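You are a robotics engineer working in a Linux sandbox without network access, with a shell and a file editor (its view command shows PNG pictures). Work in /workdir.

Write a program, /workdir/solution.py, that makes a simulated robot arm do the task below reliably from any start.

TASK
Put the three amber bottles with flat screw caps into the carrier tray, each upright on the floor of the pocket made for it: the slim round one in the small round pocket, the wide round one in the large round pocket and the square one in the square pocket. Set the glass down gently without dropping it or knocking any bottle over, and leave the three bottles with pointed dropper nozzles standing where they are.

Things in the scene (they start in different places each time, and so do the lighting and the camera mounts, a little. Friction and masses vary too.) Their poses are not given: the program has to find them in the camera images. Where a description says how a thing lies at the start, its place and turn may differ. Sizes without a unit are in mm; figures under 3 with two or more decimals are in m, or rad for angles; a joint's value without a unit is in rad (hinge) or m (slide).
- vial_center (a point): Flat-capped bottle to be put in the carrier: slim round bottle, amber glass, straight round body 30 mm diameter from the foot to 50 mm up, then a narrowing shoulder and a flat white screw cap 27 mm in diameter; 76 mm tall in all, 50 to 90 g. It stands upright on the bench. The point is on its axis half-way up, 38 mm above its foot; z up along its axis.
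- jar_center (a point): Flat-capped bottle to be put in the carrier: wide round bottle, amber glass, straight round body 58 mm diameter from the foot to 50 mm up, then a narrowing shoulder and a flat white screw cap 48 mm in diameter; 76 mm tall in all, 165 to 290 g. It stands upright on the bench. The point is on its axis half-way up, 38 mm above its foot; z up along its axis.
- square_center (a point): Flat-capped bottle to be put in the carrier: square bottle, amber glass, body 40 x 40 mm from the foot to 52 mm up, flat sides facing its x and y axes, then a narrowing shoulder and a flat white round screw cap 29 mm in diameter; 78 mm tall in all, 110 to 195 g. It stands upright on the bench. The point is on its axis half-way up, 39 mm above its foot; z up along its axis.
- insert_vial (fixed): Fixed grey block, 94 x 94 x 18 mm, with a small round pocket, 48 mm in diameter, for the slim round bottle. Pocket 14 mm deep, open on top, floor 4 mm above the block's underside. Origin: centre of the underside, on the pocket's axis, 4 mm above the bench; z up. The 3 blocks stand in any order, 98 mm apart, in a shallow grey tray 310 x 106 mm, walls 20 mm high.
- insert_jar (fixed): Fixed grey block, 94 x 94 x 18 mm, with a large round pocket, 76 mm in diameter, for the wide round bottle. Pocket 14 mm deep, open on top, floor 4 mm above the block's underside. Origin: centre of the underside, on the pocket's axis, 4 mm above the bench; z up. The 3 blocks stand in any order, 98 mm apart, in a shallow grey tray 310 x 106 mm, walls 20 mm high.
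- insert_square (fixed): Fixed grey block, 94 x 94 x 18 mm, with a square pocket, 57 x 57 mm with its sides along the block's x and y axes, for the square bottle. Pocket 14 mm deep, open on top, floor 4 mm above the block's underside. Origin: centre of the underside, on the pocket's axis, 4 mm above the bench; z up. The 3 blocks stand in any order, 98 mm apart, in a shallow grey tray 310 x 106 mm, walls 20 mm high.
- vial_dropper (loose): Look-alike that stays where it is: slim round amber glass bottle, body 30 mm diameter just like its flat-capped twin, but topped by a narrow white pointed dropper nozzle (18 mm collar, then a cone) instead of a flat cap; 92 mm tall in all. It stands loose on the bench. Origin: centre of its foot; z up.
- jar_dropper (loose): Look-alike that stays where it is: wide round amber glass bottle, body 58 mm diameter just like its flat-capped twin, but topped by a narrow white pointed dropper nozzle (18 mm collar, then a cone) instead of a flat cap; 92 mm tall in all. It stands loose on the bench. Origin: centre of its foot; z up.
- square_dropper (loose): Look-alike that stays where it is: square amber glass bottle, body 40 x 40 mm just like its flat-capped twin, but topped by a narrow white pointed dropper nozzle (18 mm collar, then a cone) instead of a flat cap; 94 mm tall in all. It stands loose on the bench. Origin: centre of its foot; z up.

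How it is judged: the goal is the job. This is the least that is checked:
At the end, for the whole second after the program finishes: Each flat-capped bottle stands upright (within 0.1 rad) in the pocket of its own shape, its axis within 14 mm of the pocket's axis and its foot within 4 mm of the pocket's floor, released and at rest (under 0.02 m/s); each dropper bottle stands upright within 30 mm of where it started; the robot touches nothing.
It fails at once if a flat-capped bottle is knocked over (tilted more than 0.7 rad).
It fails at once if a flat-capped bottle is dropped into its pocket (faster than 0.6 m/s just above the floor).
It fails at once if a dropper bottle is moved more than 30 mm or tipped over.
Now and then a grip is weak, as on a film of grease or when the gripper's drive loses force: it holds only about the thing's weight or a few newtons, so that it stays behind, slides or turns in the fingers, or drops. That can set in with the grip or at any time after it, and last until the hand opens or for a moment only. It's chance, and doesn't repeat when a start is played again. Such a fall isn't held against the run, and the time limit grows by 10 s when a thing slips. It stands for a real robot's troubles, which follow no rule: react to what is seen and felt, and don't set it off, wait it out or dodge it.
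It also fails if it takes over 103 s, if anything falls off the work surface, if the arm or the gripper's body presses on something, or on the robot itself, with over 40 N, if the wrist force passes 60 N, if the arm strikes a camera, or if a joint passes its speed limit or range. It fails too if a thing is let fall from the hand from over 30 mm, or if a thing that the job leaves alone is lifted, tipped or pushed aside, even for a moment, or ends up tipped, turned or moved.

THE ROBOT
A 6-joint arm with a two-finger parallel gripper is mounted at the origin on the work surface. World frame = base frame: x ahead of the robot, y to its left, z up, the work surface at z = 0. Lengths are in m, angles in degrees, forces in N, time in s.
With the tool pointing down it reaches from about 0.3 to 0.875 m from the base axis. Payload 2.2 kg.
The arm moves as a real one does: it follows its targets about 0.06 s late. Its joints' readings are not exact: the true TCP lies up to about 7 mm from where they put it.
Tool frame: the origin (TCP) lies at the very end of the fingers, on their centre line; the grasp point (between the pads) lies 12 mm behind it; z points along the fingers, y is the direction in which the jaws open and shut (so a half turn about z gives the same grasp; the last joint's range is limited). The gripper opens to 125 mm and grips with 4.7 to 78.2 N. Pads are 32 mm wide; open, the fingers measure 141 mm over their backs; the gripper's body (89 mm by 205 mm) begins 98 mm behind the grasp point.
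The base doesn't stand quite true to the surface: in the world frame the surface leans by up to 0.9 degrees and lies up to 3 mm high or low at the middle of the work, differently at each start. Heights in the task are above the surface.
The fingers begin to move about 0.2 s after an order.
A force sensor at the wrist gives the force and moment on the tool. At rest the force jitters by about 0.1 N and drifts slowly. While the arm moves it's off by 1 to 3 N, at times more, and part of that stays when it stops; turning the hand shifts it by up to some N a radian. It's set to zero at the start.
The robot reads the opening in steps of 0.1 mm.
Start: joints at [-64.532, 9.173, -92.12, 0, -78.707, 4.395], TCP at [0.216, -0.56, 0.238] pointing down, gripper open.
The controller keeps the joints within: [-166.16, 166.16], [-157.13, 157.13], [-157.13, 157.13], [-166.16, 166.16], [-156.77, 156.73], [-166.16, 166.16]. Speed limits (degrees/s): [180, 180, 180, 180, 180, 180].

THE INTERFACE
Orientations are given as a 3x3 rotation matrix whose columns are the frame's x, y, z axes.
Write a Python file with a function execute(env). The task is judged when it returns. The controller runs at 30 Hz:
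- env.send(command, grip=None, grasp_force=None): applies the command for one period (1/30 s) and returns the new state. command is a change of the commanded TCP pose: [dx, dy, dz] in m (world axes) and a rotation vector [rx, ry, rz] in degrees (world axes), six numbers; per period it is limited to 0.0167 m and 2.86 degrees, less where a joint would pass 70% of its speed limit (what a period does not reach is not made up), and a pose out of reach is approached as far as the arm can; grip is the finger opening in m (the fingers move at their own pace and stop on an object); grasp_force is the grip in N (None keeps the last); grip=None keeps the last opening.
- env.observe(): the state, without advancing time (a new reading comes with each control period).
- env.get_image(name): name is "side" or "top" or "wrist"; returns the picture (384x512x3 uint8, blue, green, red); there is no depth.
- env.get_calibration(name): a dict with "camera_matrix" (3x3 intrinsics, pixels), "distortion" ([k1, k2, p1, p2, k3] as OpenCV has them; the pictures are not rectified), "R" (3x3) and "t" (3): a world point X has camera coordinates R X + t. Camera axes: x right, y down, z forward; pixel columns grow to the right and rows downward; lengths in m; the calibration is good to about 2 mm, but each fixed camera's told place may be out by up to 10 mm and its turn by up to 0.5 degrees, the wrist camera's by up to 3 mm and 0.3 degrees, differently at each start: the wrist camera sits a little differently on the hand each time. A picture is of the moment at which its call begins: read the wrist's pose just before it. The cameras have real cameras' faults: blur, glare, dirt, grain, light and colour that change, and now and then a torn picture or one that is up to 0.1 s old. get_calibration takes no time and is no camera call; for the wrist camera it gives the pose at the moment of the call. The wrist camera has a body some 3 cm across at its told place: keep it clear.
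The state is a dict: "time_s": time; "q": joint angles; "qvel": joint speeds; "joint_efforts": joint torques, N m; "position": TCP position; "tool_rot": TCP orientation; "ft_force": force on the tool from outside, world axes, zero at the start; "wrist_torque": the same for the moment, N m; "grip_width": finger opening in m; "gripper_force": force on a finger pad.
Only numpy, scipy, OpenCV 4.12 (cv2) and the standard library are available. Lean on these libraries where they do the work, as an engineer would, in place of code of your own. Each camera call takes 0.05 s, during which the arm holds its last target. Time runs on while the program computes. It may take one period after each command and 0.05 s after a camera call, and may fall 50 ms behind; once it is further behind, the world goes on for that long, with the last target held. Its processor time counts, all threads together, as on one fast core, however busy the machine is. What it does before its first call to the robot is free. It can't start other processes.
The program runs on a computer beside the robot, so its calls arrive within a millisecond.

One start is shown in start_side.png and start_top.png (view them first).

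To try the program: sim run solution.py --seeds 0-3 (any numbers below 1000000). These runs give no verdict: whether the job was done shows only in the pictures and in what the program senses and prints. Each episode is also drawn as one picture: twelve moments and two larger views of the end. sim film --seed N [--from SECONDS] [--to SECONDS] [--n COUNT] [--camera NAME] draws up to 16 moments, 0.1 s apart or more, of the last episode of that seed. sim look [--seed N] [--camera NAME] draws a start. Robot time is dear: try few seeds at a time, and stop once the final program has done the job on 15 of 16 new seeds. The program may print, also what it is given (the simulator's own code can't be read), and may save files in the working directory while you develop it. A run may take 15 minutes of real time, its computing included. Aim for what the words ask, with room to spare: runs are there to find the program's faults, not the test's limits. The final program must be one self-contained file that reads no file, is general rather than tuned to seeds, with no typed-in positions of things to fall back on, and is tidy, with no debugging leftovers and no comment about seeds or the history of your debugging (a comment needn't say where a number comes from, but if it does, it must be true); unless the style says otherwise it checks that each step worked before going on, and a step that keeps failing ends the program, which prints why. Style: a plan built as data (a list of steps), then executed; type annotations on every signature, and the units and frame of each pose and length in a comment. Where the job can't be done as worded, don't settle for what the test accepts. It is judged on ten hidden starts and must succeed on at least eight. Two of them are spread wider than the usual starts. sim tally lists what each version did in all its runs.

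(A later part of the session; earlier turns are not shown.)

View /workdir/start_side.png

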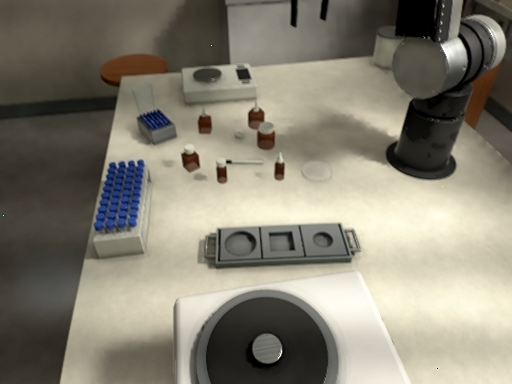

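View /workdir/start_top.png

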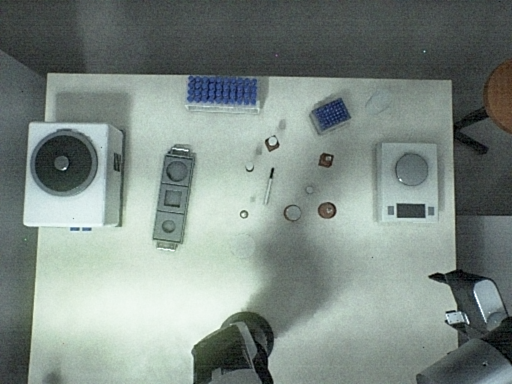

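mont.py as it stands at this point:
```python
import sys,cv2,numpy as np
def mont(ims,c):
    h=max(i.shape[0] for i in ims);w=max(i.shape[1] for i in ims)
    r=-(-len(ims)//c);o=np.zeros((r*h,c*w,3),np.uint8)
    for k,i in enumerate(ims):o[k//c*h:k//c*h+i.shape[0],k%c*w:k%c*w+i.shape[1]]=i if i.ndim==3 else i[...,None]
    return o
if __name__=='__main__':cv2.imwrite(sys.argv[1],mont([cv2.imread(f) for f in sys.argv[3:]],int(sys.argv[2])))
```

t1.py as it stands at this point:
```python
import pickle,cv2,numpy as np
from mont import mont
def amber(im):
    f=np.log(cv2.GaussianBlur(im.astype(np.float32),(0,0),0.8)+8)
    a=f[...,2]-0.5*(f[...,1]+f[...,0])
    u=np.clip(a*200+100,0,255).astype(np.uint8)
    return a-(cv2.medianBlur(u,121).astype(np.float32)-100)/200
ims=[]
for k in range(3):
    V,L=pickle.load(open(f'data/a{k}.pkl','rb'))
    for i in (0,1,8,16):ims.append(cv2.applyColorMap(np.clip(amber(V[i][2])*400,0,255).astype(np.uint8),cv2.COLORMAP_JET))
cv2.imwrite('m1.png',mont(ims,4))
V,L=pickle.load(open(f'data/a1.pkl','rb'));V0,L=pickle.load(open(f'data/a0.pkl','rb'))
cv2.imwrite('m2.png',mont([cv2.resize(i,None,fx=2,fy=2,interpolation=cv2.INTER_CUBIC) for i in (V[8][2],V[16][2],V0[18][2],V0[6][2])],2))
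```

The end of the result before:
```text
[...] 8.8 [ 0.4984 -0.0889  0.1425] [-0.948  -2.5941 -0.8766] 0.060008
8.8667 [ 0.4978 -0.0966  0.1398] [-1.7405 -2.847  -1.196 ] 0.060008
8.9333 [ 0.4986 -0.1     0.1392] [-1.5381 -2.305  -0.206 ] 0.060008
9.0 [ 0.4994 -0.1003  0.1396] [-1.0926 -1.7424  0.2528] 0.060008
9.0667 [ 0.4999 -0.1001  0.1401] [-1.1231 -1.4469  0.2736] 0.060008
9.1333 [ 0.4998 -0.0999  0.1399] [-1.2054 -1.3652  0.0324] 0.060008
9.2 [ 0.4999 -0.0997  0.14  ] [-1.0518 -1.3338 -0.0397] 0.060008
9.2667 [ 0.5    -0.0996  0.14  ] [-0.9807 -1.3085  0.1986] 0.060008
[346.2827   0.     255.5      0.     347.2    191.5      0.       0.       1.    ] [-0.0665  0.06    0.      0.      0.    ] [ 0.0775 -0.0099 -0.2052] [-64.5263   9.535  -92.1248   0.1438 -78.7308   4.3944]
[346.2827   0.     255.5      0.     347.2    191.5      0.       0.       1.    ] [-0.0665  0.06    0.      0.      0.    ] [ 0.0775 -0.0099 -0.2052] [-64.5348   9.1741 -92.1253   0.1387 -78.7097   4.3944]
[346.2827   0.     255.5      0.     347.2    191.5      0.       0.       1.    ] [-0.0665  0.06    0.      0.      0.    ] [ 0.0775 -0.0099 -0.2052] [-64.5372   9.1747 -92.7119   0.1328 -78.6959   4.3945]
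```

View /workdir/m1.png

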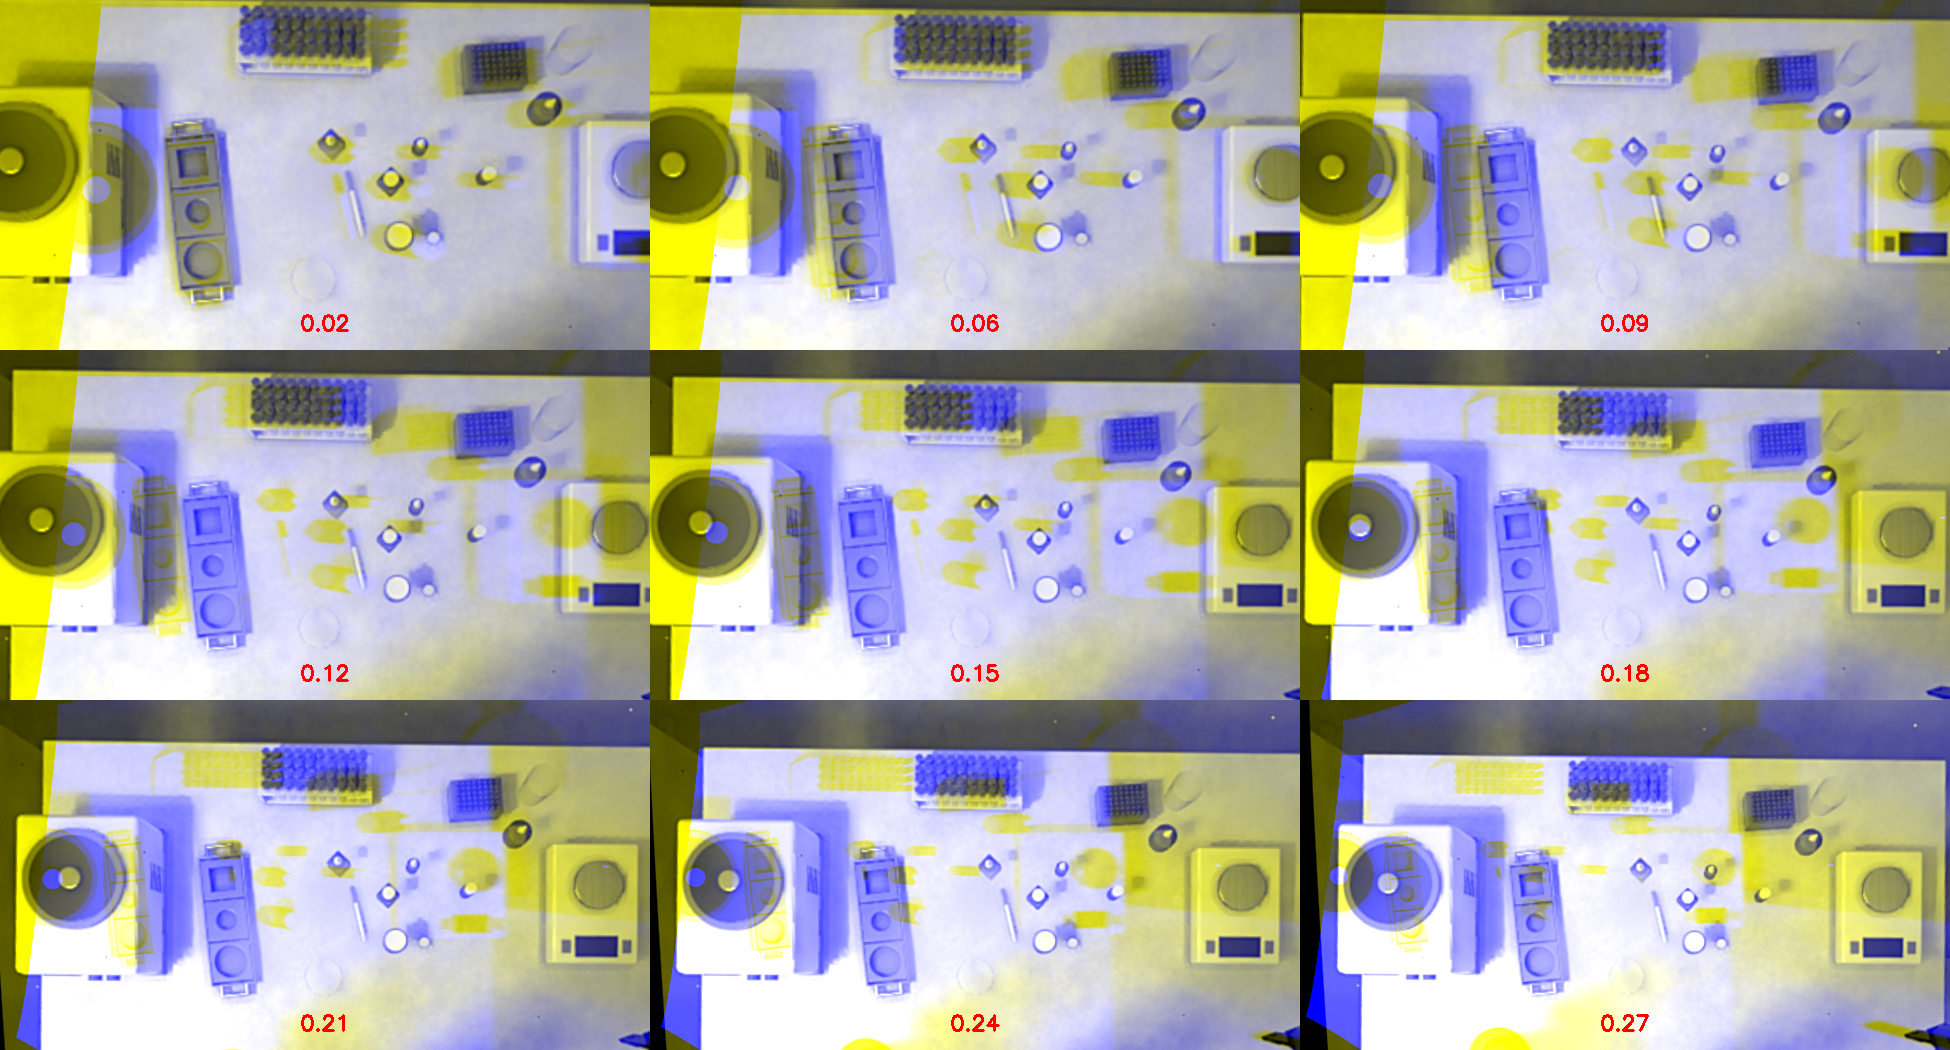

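```bash
cd /workdir; cat > part1.py <<'E'
"""Put the three flat-capped amber bottles into their pockets in the carrier tray.

The fixed cameras find the tray roughly. The wrist camera finds, tells apart and measures the
bottles and the pockets by fitting their known shapes to its pictures. The job is a list of
steps (build_plan) that execute() works through; each step checks its own result.

Lengths are in m, angles in degrees, forces in N and times in s. Poses are in the world frame
unless a comment names another. A yaw is a turn about world z; the hand's is that of tool x.
"""
from __future__ import annotations

import itertools
from typing import Any, Callable, NamedTuple

import cv2
import numpy as np
from scipy import ndimage, optimize
from scipy.spatial.transform import Rotation

Array = np.ndarray


class StepFailed(Exception):
    """A step did not give the result it was meant to."""


# ------------------------------------------------------------------ the things

class Kind(NamedTuple):
    shape: str  # "vial", "jar" or "square"
    dropper: bool
    width: float  # m, body diameter or side
    body_height: float  # m above the foot
    cap_width: float  # m, diameter of the cap or collar
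    height: float  # m above the foot

    @property
    def radius(self) -> float:
        """Radius (m) of the circle round the footprint."""
        return self.width / 2 * (np.sqrt(2) if self.shape == "square" else 1)


class Bottle(NamedTuple):
    kind: Kind
    foot: Array  # m, world: centre of the foot
    yaw: float  # degrees, world; matters for the square ones only
    match: float  # 0 to 1: how well the model's amber area agrees with the pictures


class Tray(NamedTuple):
    centre: Array  # m, world: centre of the middle block's top face
    yaw: float  # degrees, world: direction of the long axis
    order: tuple[str, ...]  # the pockets' shapes along that direction

    def floor(self, shape: str) -> Array:
        """Centre of a pocket's floor (m, world)."""
        along = (self.order.index(shape) - 1) * BLOCK_PITCH
        return self.centre + turn(self.yaw) @ [along, 0, -POCKET_DEPTH]


KINDS = (
    Kind("vial", False, 0.030, 0.050, 0.027, 0.076),
    Kind("jar", False, 0.058, 0.050, 0.048, 0.076),
    Kind("square", False, 0.040, 0.052, 0.029, 0.078),
    Kind("vial", True, 0.030, 0.050, 0.018, 0.092),
    Kind("jar", True, 0.058, 0.050, 0.018, 0.092),
    Kind("square", True, 0.040, 0.052, 0.018, 0.094),
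)
SHOULDER_HEIGHT = 0.012  # m, from the top of the body to the underside of the cap
POCKET_WIDTH = {"vial": 0.048, "jar": 0.076, "square": 0.057}  # m
POCKET_DEPTH = 0.014  # m
BLOCK_SIDE = 0.094  # m
BLOCK_PITCH = 0.098  # m
BLOCK_TOP = 0.022  # m above the bench
TRAY_SIZE = (0.310, 0.106)  # m
REACH = (0.30, 0.875)  # m from the base axis
UP = np.array([0.0, 0.0, 1.0])


def turn(yaw: float) -> Array:
    """Rotation matrix of a yaw (degrees)."""
    c, s = np.cos(np.radians(yaw)), np.sin(np.radians(yaw))
    return np.array([[c, -s, 0], [s, c, 0], [0, 0, 1]])


def wrap(angle: float, period: float = 360) -> float:
    """The equivalent angle (degrees) nearest to zero."""
    return (angle + period / 2) % period - period / 2


def bearing(vector: Array) -> float:
    """Yaw (degrees) of a world vector."""
    return float(np.degrees(np.arctan2(vector[1], vector[0])))


def outline(width: float, z: float, square: bool, count: int = 24) -> tuple[Array, Array]:
    """Points (m, the thing's frame) on a level circle or square, and their outward normals."""
    if square:
        side = np.array([[1, y, 0] for y in np.linspace(-0.9, 0.9, count // 4)])
        points = np.vstack([side @ turn(a).T for a in range(0, 360, 90)])
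        normals = np.repeat([turn(a)[:, 0] for a in range(0, 360, 90)], count // 4, axis=0)
    else:
        points = normals = np.array([turn(360 * k / count)[:, 0] for k in range(count)])
    return points * width / 2 + z * UP, normals


# ------------------------------------------------------------------ pictures

class View:
    """A picture freed of lens distortion, with the pose of its camera."""

    def __init__(self, image: Array, calibration: dict[str, Any]) -> None:
        self.matrix = np.array(calibration["camera_matrix"], float)
        self.rotation = np.array(calibration["R"], float)  # world to camera
        self.eye = -self.rotation.T @ calibration["t"]  # m, world
        distortion = np.array(calibration["distortion"], float)
        maps = cv2.initUndistortRectifyMap(
            self.matrix, distortion, None, self.matrix, image.shape[1::-1], cv2.CV_32FC1)
        self.colour = cv2.remap(
            image.astype(np.float32), *maps, cv2.INTER_LINEAR, borderMode=cv2.BORDER_REPLICATE)
        smooth = cv2.GaussianBlur(self.colour, (0, 0), 0.7) + 8
        self.light = np.log(smooth.mean(axis=2))  # log brightness
        self.valid = np.ones(image.shape[:2], np.float32)  # 0 where the hand hides the scene

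        # Amber is what is both redder and darker than the bench around it.
        redness = np.log(smooth[..., 2] / (0.7 * smooth[..., 1] + 0.3 * smooth[..., 0]))
        redder = redness - surroundings(redness)
        darker = surroundings(self.light) - self.light
        self.amber = np.clip((redder - 0.04) / 0.07, 0, 1) * np.clip(darker / 0.2, 0, 1)

    def project(self, points: Array) -> Array:
        """Pixels (column, row) of points (m, world)."""
        rays = (points - self.eye) @ (self.matrix @ self.rotation).T
        return rays[..., :2] / np.maximum(rays[..., 2:], 1e-3)

    def sample(self, layer: Array, points: Array) -> Array:
        """Values of a picture layer at points (m, world); zero outside the picture."""
        pixels = self.project(points)
        return ndimage.map_coordinates(layer, [pixels[..., 1], pixels[..., 0]], order=1)

    def hide_hand(self, tcp: Array, tool: Array, opening: float) -> None:
        """Mask the hand, given its TCP (m, world), its orientation and its opening (m)."""
        self.valid[int(0.75 * len(self.valid)):] = 0
        for side in (-1, 1):
            finger = np.array([  # m, tool frame
                [x, side * (opening / 2 + y), z]
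                for z, back in ((0.002, 0.011), (-0.110, 0.018))
                for x in (-0.019, 0.019) for y in (-0.002, back)])
            hull = cv2.convexHull(self.project(tcp + finger @ tool.T).astype(np.int32))
            cv2.fillConvexPoly(self.valid, hull, 0)
        self.amber *= self.valid


def surroundings(layer: Array) -> Array:
    """Median of a picture layer over a window much larger than a bottle."""
    small = cv2.resize(layer, None, fx=1 / 16, fy=1 / 16, interpolation=cv2.INTER_AREA)
    return cv2.resize(ndimage.median_filter(small, (11, 15)), layer.shape[::-1])


def bench_grid(z: float, cell: float) -> tuple[Array, Array]:
    """Grid of points (m, world) at height z ahead of the robot, and which are within reach."""
    x, y = np.meshgrid(np.arange(0.1, REACH[1] + 0.1, cell), np.arange(-0.7, 0.7, cell))
    distance = np.hypot(x, y)
    return np.dstack([x, y, np.full_like(x, z)]), (distance > REACH[0]) & (distance < REACH[1])


# ------------------------------------------------------------------ seeing bottles

def bottle_solids(kind: Kind) -> list[tuple[Array, int]]:
    """Convex parts in drawing order: corners (m, bottle frame), 255 if amber and 0 if white."""
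    square = kind.shape == "square"
    neck = kind.body_height + SHOULDER_HEIGHT
    foot, rim = (outline(kind.width, z, square)[0] for z in (0, kind.body_height))

    def ring(width: float, z: float) -> Array:
        return outline(width, z, False)[0]

    cap_top = neck + 0.010 if kind.dropper else kind.height
    solids = [(np.vstack([foot, rim]), 255),
              (np.vstack([ring(kind.width, kind.body_height),
                          ring(0.8 * kind.cap_width, neck)]), 255),
              (np.vstack([ring(kind.cap_width, neck), ring(kind.cap_width, cap_top)]), 0)]
    if kind.dropper:
        solids.append((np.vstack([ring(0.012, cap_top), ring(0.004, kind.height)]), 0))
    return solids


SOLIDS = {kind: bottle_solids(kind) for kind in KINDS}


class Patch:
    """The part of a view round a place where a bottle may stand (foot: m, world)."""

    def __init__(self, view: View, foot: Array) -> None:
        box = np.array(list(itertools.product((-0.04, 0.04), (-0.04, 0.04), (0, 0.07))))
        pixels = view.project(foot + box)
        size = np.array(view.valid.shape[::-1])
        self.view = view
        self.corner = np.clip(pixels.min(axis=0), 0, size - 4).astype(int)
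        end = np.clip(pixels.max(axis=0), self.corner + 4, size).astype(int)
        window = np.s_[self.corner[1]:end[1], self.corner[0]:end[0]]
        self.amber, self.valid = view.amber[window], view.valid[window]

    def draw(self, kind: Kind, foot: Array, yaw: float) -> Array:
        """The amber area that such a bottle would show (foot: m, yaw: degrees, world)."""
        zoom = 4
        canvas = np.zeros(np.multiply(self.amber.shape, zoom), np.uint8)
        rotation = turn(yaw)
        for corners, value in SOLIDS[kind]:
            pixels = self.view.project(foot + corners @ rotation.T) - self.corner
            hull = cv2.convexHull(np.rint((pixels + 0.5) * zoom - 0.5).astype(np.int32))
            cv2.fillConvexPoly(canvas, hull, value)
        area = cv2.resize(canvas, self.amber.shape[::-1], interpolation=cv2.INTER_AREA)
        return cv2.GaussianBlur(area.astype(np.float32) / 255, (3, 3), 0.7) * self.valid


def fit_bottle(views: list[View], kind: Kind, guess: Array, slack: float) -> Bottle:
    """Fit an upright bottle near guess (m, world); its height may be off by about slack (m)."""
    patches = [Patch(view, guess) for view in views]
    seen = np.concatenate([patch.amber.ravel() for patch in patches])
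    count = 4 if kind.shape == "square" else 3

    def pose(x: Array) -> tuple[Array, float]:
        """x holds the shift from the guess (mm, world) and half the yaw (degrees)."""
        return guess + x[:3] / 1000, 2 * float(x[3:].sum())

    def drawn(x: Array) -> Array:
        return np.concatenate([patch.draw(kind, *pose(x)).ravel() for patch in patches])

    def residual(x: Array) -> Array:
        return np.append(drawn(x) - seen, 2 * x[2] / (1000 * slack))

    def jacobian(x: Array) -> Array:
        return np.column_stack([residual(x + d) - residual(x - d) for d in np.eye(count) / 2])

    starts = [np.array([0, 0, 0, yaw / 2][:count]) for yaw in (0, 30, 60)[:2 * count - 5]]
    best = min((optimize.least_squares(residual, x, jacobian, method="lm", x_scale=1.0,
                                       ftol=2e-3, max_nfev=20) for x in starts),
               key=lambda result: result.cost)
    model = drawn(best.x)
    nearby = np.concatenate([
        cv2.dilate(patch.draw(kind, *pose(best.x)), np.ones((13, 13))).ravel() > 0.5
        for patch in patches])
    match = 2 * model @ seen / (model @ model + seen[nearby] @ seen[nearby] + 1)
    return Bottle(kind, *pose(best.x), float(match))


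def best_views(views: list[View], foot: Array) -> list[View]:
    """The three views that show a place (m, world) most fully and from nearest."""
    probe = foot + np.vstack([outline(0.05, z, False)[0] for z in (0, 0.06)])
    return sorted(views, key=lambda view: np.linalg.norm(view.eye - foot)
                  - 0.2 * view.sample(view.valid, probe).mean())[:3]


def amber_sites(views: list[View]) -> list[Array]:
    """Places on the bench (m, world) where the views agree on amber, strongest first."""
    cell = 0.004
    grid, reachable = bench_grid(0.025, cell)
    votes, cover = np.zeros((2, *reachable.shape))
    for view in views:
        blobs = np.zeros_like(view.amber)
        contours, _ = cv2.findContours(
            (view.amber > 0.4).astype(np.uint8), cv2.RETR_EXTERNAL, cv2.CHAIN_APPROX_SIMPLE)
        for contour in contours:
            cv2.fillConvexPoly(blobs, cv2.convexHull(contour), 1)
        votes += view.sample(blobs, grid)
        cover += view.sample(view.valid, grid)
    score = ndimage.gaussian_filter(votes / np.maximum(cover, 2), 0.012 / cell)
    peaks = reachable & (score > 0.12) & (score == ndimage.maximum_filter(score, 13))
    return [point * [1, 1, 0] for point in grid[peaks][np.argsort(-score[peaks])][:9]]


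def identify_bottles(views: list[View], kinds: list[Kind], sites: list[Array]) -> list[Bottle]:
    """Give each kind the site (m, world) that fits it, no site twice."""
    fits = [[fit_bottle(best_views(views, site), kind, site, 0.008) for kind in kinds]
            for site in sites]
    matches = np.reshape([fit.match for row in fits for fit in row], (len(sites), len(kinds)))
    return [fits[i][j] for i, j in zip(*optimize.linear_sum_assignment(-matches))]


# ------------------------------------------------------------------ seeing the tray

def spot_tray(views: list[View]) -> tuple[Tray, float]:
    """The tray's rough pose, as a dark oblong on a light bench, and the correlation there."""
    cell = 0.004
    grid, reachable = bench_grid(BLOCK_TOP, cell)
    maps = []
    for view in views:
        light = view.light - surroundings(view.light)
        maps.append(view.sample(np.clip(light, -0.5, 0.2), grid).astype(np.float32))
    half = 48  # cells
    offsets = np.dstack(np.meshgrid(*2 * [np.arange(-half, half + 1) * cell]))
    maps = [np.pad(layer, half) for layer in maps]
    found = []
    for yaw in range(-90, 90, 4):
        outside = (np.abs(offsets @ turn(yaw)[:2, :2]) - np.divide(TRAY_SIZE, 2)).max(axis=2)
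        inner, outer = outside < 0, (outside > 0.004) & (outside < 0.028)
        kernel = (outer / outer.sum() - inner / inner.sum()).astype(np.float32)
        score = reachable * np.min(
            [cv2.matchTemplate(layer, kernel, cv2.TM_CCORR) for layer in maps], axis=0)
        peak = np.unravel_index(score.argmax(), score.shape)
        found.append((Tray(grid[peak], yaw, ()), float(score[peak])))
    return max(found, key=lambda pair: pair[1])


def edge_strength(views: list[View], tray: Tray, edges: list[tuple[Array, Array]]) -> float:
    """Mean rise in brightness (-1 to 1) along the normals of edge points (m, tray frame)."""
    rotation = turn(tray.yaw)
    points = tray.centre + np.vstack([edge[0] for edge in edges]) @ rotation.T
    step = 0.0012 * np.vstack([edge[1] for edge in edges]) @ rotation.T
    pairs = np.stack([points + step, points - step])
    total = count = 0.0
    for view in views:
        ahead, behind = view.sample(view.light, pairs)
        valid = view.sample(view.valid, pairs).min(axis=0)
        total += valid @ np.tanh((ahead - behind) / 0.25)
        count += valid.sum()
    return total / max(count, len(points) / 2)


def block_edge(slot: int) -> tuple[Array, Array]:
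    """Border (m, tray frame) of the block in a slot; the gap outside it is dark."""
    points, normals = outline(BLOCK_SIDE, 0, True, 48)
    return points + [(slot - 1) * BLOCK_PITCH, 0, 0], -normals


def pocket_edge(slot: int, shape: str) -> tuple[Array, Array]:
    """Rim (m, tray frame) of a pocket in a slot; it is darker inside."""
    points, normals = outline(POCKET_WIDTH[shape], 0, shape == "square", 48)
    return points + [(slot - 1) * BLOCK_PITCH, 0, 0], normals


def fit_tray(views: list[View], rough: Tray) -> tuple[Tray, float]:
    """The tray's exact pose and pocket order, and the edge strength of its faintest pocket."""
    blocks = [block_edge(slot) for slot in range(3)]
    rims = {(slot, shape): pocket_edge(slot, shape) for slot in range(3) for shape in POCKET_WIDTH}

    def moved(x: Array) -> Tray:
        """x holds the shift (mm, world) and turn (degrees) from the rough pose."""
        return Tray(rough.centre + x[:3] / 1000, rough.yaw + x[3], ())

    def cost(x: Array, edges: list[tuple[Array, Array]]) -> float:
        return -edge_strength(views, moved(x), edges)

    x = optimize.differential_evolution(
        cost, [(-30, 30), (-30, 30), (-16, 16), (-7, 7)], args=(blocks + list(rims.values()),),
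        strategy="rand1bin", popsize=14, maxiter=70, polish=False, seed=0).x
    strength = {key: -cost(x, [rim]) for key, rim in rims.items()}
    order = max(itertools.permutations(POCKET_WIDTH),
                key=lambda shapes: sum(strength[key] for key in enumerate(shapes)))
    pockets = [rims[key] for key in enumerate(order)]
    x = optimize.minimize(
        cost, x, args=(blocks + pockets,), method="Nelder-Mead",
        options={"initial_simplex": np.vstack([x, x + np.eye(4)]), "xatol": 0.05}).x
    return moved(x)._replace(order=order), min(-cost(x, [rim]) for rim in pockets)
E
cat > viz.py <<'E'
import cv2,numpy as np
import part1 as S
def over(v,bs=(),tray=None,z=2):
    im=v.colour*(170/np.median(v.colour[:280]));im=im*(0.6+0.4*v.valid[...,None]);im[...,0]+=60*(1-v.valid)
    im=cv2.resize(np.clip(im,0,255).astype(np.uint8),None,fx=z,fy=z,interpolation=cv2.INTER_CUBIC)
    P=lambda p:np.rint((v.project(p)+.5)*z-.5).astype(np.int32)
    for b in bs:
        for k,(c,val) in enumerate(S.SOLIDS[b.kind]):
            if k!=1:cv2.polylines(im,[cv2.convexHull(P(b.foot+c@S.turn(b.yaw).T))],True,(0,0,255) if b.kind.dropper else (0,255,0),1)
    if tray:
        for i in range(3):
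            for e in [S.block_edge(i)]+([S.pocket_edge(i,tray.order[i])] if tray.order else []):
                for p in P(tray.centre+e[0]@S.turn(tray.yaw).T):cv2.circle(im,tuple(int(a) for a in p),1,(0,255,255),-1)
    return im
E
cat > t3.py <<'E'
import pickle,time,cv2,numpy as np
from part1 import *
from viz import over
from mont import mont
np.set_printoptions(precision=4,suppress=True,linewidth=150)
ims=[]
for k in range(3):
    V,L=pickle.load(open(f'data/a{k}.pkl','rb'));vs=[];t=time.process_time()
    for n,c,i,s in V:
        v=View(i,c);vs.append(v)
        if n=='wrist':v.hide_hand(s['position'],s['tool_rot'],s['grip_width'])
    print('view',(time.process_time()-t)/20);t=time.process_time()
    tr,sc=spot_tray(vs[:2]);print(tr,sc,time.process_time()-t);t=time.process_time()
    tr,sc=fit_tray([vs[10],vs[12]],tr);print(tr,sc,time.process_time()-t);t=time.process_time()
    w=vs[6:14:2];si=amber_sites(w);print(len(si),time.process_time()-t);t=time.process_time()
    bs=identify_bottles(w,list(KINDS),si);print(time.process_time()-t)
    for s in si:print(s,np.array([fit_bottle(best_views(w,s),kk,s,.008).match for kk in KINDS]))
    for b in bs:print(b.kind[:2],b[1:])
    ims+=[over(vs[8],bs,tr)[:600],over(vs[12],bs,tr)[:600]]
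cv2.imwrite('m1.png',mont(ims,2))
E
OMP_NUM_THREADS=1 OPENBLAS_NUM_THREADS=1 python3 t3.py
```

View /workdir/m1.png

```text
view 0.011555901900000002
Tray(centre=array([0.528, 0.296, 0.022]), yaw=2, order=()) 0.3222968578338623 0.12123172500000001
Tray(centre=array([0.5112, 0.3019, 0.0262]), yaw=np.float64(7.17783644781124), order=('jar', 'vial', 'square')) 0.6863155 0.977735546
5 0.026653271999999895
2.4749934610000004
[ 0.472 -0.092  0.   ] [0.7155 0.8707 0.7125 0.6343 0.484  0.5763]
[ 0.576 -0.076  0.   ] [0.6862 0.6585 0.9289 0.6786 0.6327 0.8139]
[ 0.584 -0.26   0.   ] [0.9478 0.403  0.4922 0.7494 0.2521 0.3815]
[0.628 0.04  0.   ] [0.9373 0.1633 0.9163 0.9404 0.8666 0.9532]
[ 0.632 -0.132  0.   ] [0.9786 0.0896 0.8298 0.9781 0.8366 0.9457]
('jar', False) (array([ 0.4682, -0.0949,  0.0013]), 0.0, 0.8706803917884827)
('square', False) (array([ 0.5751, -0.0761,  0.0017]), 47.96522799648231, 0.9289215803146362)
('vial', False) (array([ 0.5895, -0.2619,  0.0013]), 0.0, 0.9477542042732239)
('square', True) (array([0.6485, 0.0424, 0.0055]), 52.370971214171824, 0.9531911611557007)
('vial', True) (array([ 0.6466, -0.1316,  0.0044]), 0.0, 0.9781323671340942)
view 0.010855836399999985
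Tray(centre=array([0.544, 0.316, 0.022]), yaw=2, order=()) 0.4777679145336151 0.1114481619999994
Tray(centre=array([0.5318, 0.3203, 0.02  ]), yaw=np.float64(5.278165980969284), order=('vial', 'square', 'jar')) 0.77461475 0.8884931919999994
6 0.02387062800000006
2.9003623650000003
[0.472 0.04  0.   ] [0.5612 0.7595 0.7852 0.6076 0.9507 0.8575]
[ 0.456 -0.268  0.   ] [0.675  0.7014 0.8571 0.7256 0.7394 0.9478]
[ 0.516 -0.1    0.   ] [0.7479 0.8765 0.7154 0.672  0.483  0.5797]
[0.596 0.004 0.   ] [0.9006 0.4036 0.5971 0.921  0.3846 0.547 ]
[ 0.584 -0.232  0.   ] [0.9344 0.3854 0.5287 0.785  0.2916 0.4295]
[ 0.628 -0.104  0.   ] [0.9124 0.3519 0.9871 0.9245 0.9031 0.9876]
('jar', True) (array([ 0.4748,  0.0416, -0.0008]), 0.0, 0.9506564736366272)
('square', True) (array([ 0.4564, -0.2693,  0.0021]), 52.767579727696706, 0.9477859139442444)
('jar', False) (array([ 0.5152, -0.0982, -0.001 ]), 0.0, 0.8765203952789307)
('vial', True) (array([ 0.5956,  0.004 , -0.0003]), 0.0, 0.9210441708564758)
('vial', False) (array([ 0.587 , -0.238 ,  0.0027]), 0.0, 0.934382438659668)
('square', False) (array([ 0.6476, -0.1066,  0.0012]), 37.84180009286036, 0.9870725870132446)
view 0.010324724900000071
Tray(centre=array([0.868, 0.02 , 0.022]), yaw=70, order=()) 0.31344544887542725 0.11223086300000062
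Tray(centre=array([ 0.8884, -0.0033,  0.0355]), yaw=np.float64(63.77992838458827), order=('vial', 'jar', 'square')) 0.0 0.028844250999998877
6 0.023916069000000206
2.842308473000001
[ 0.476 -0.124  0.   ] [0.5991 0.6858 0.8252 0.6766 0.7242 0.9478]
[ 0.484 -0.04   0.   ] [0.6634 0.8516 0.6675 0.5963 0.4847 0.5501]
[ 0.46  -0.192  0.   ] [0.7171 0.7379 0.9343 0.7329 0.645  0.8241]
[0.624 0.024 0.   ] [0.8076 0.5949 0.9371 0.8585 0.9882 0.9405]
[0.472 0.068 0.   ] [0.7884 0.1646 0.4574 0.818  0.2945 0.4369]
[ 0.612 -0.224  0.   ] [0.967  0.5307 0.6214 0.8538 0.4329 0.5292]
('square', True) (array([ 0.4784, -0.1223, -0.0017]), -19.81521266932509, 0.9477967023849487)
('jar', False) (array([ 0.4812, -0.0389, -0.0005]), 0.0, 0.8516361713409424)
('square', False) (array([ 0.4613, -0.1913,  0.0013]), 71.01294378464699, 0.9343101382255554)
('jar', True) (array([0.6468, 0.0253, 0.0014]), 0.0, 0.9882323145866394)
('vial', True) (array([ 0.4719,  0.0662, -0.002 ]), 0.0, 0.8180387616157532)
('vial', False) (array([ 0.6168, -0.2286,  0.0013]), 0.0, 0.9670329689979553)
```

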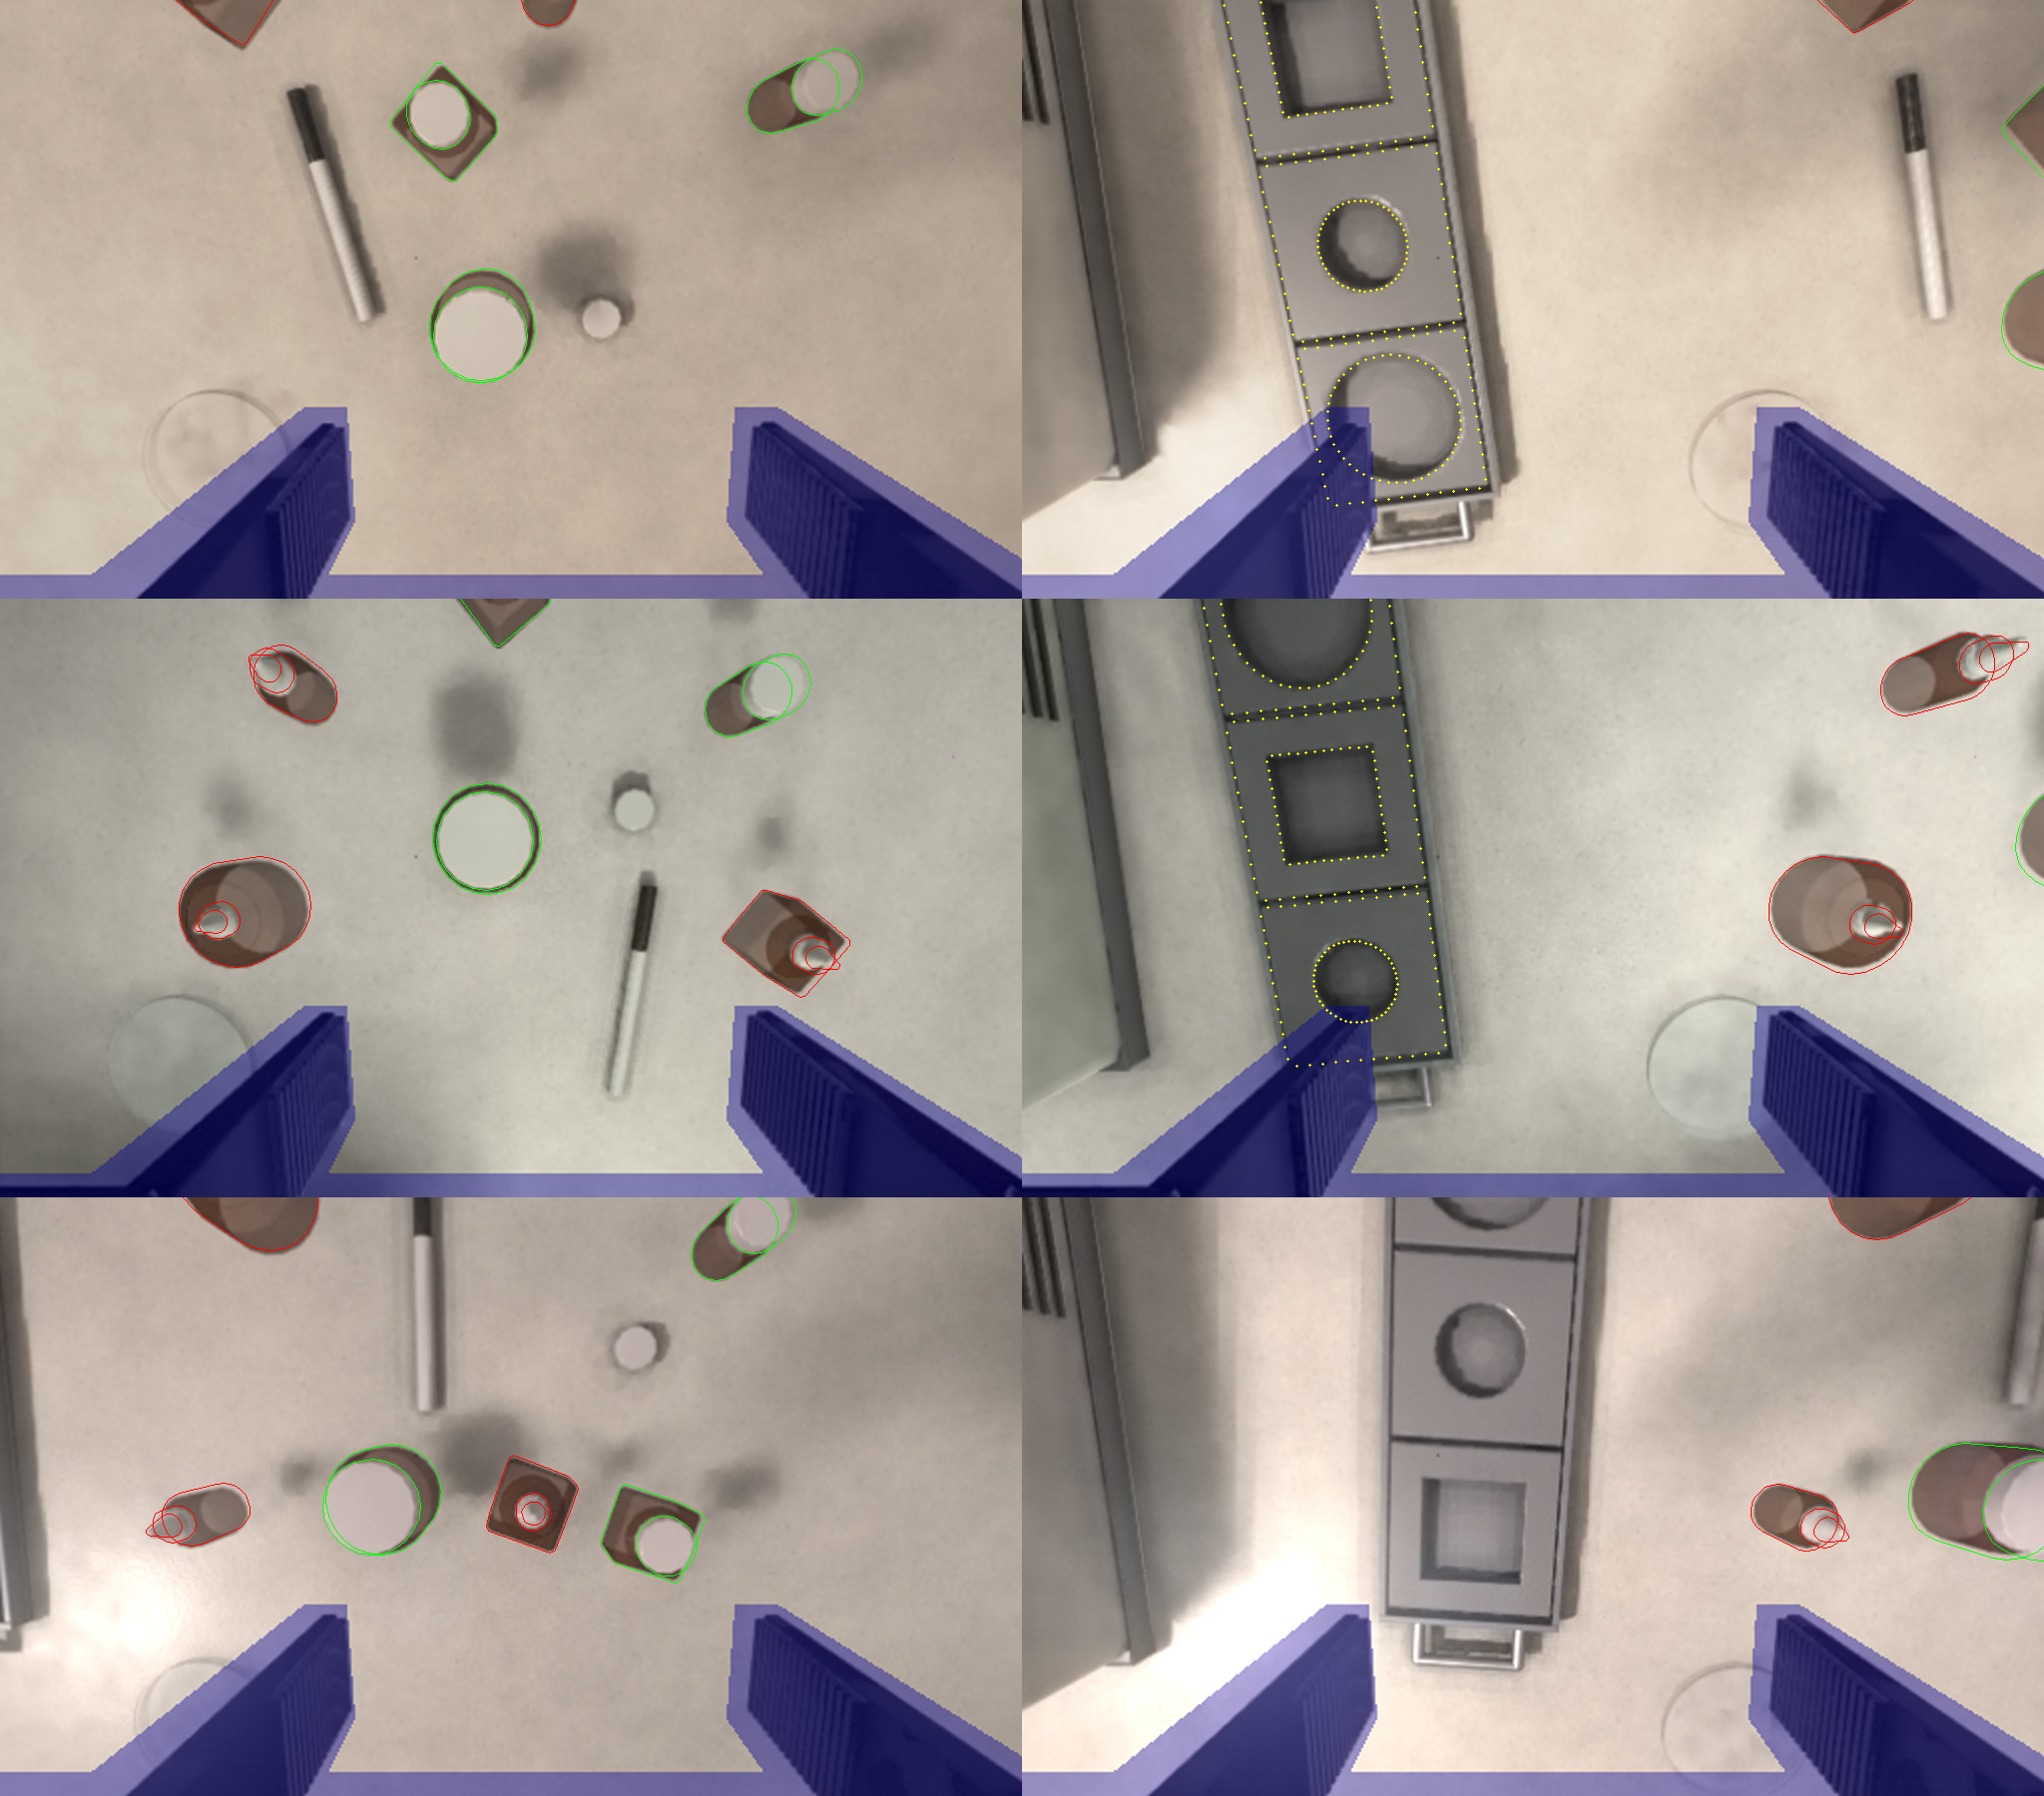

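```bash
cd /workdir; cat > t4.py <<'E'
import pickle,time,cv2,numpy as np
import part1 as S
from part1 import *
from mont import mont
np.set_printoptions(precision=3,suppress=True,linewidth=150)
ims=[];cases=[]
for k in range(3):
    V,L=pickle.load(open(f'data/a{k}.pkl','rb'));vs=[]
    for n,c,i,s in V:
        v=View(i,c);vs.append(v)
        if n=='wrist':v.hide_hand(s['position'],s['tool_rot'],s['grip_width'])
    w=vs[6:14:2];bs=identify_bottles(w,list(KINDS),amber_sites(w))
    for b in bs:
        if b.foot[0]>.62:continue
        cases.append((best_views(w,b.foot),b))
        for v in best_views(w,b.foot)[::2]:
            p=Patch(v,b.foot);h,ww=p.amber.shape;c=v.colour[p.corner[1]:,p.corner[0]:][:h,:ww]
            b1=fit_bottle([v],b.kind,b.foot,.0005)
            d=p.draw(b.kind,b1.foot,b1.yaw)
            ims+=[cv2.resize(i.astype(np.uint8),(240,220),interpolation=0) for i in(c,255*np.dstack([0*d,d,p.amber]))]
cv2.imwrite('m1.png',mont(ims,8))
for sh in (.006,.008,.01,.012,.014,.016):
    S.SHOULDER_HEIGHT=sh
    for kk in KINDS:SOLIDS[kk]=bottle_solids(kk)
    print(sh,np.array([fit_bottle(v,b.kind,b.foot,.008).match for v,b in cases]))
print([b.kind[:2] for v,b in cases])
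E
OMP_NUM_THREADS=1 OPENBLAS_NUM_THREADS=1 python3 t4.py
```

View /workdir/m1.png

```text
0.006 [0.879 0.919 0.951 0.948 0.949 0.886 0.909 0.952 0.94  0.865 0.935 0.815 0.979]
0.008 [0.88  0.923 0.955 0.95  0.949 0.881 0.915 0.947 0.944 0.862 0.937 0.822 0.976]
0.01 [0.876 0.926 0.954 0.951 0.949 0.88  0.919 0.942 0.947 0.858 0.936 0.819 0.973]
0.012 [0.871 0.929 0.948 0.951 0.948 0.877 0.921 0.934 0.948 0.852 0.934 0.818 0.967]
0.014 [0.864 0.929 0.937 0.949 0.947 0.875 0.92  0.925 0.949 0.844 0.93  0.814 0.958]
0.016 [0.858 0.93  0.923 0.948 0.945 0.871 0.918 0.916 0.948 0.835 0.926 0.809 0.949]
[('jar', False), ('square', False), ('vial', False), ('jar', True), ('square', True), ('jar', False), ('vial', True), ('vial', False), ('square', True), ('jar', False), ('square', False), ('vial', True), ('vial', False)]
```

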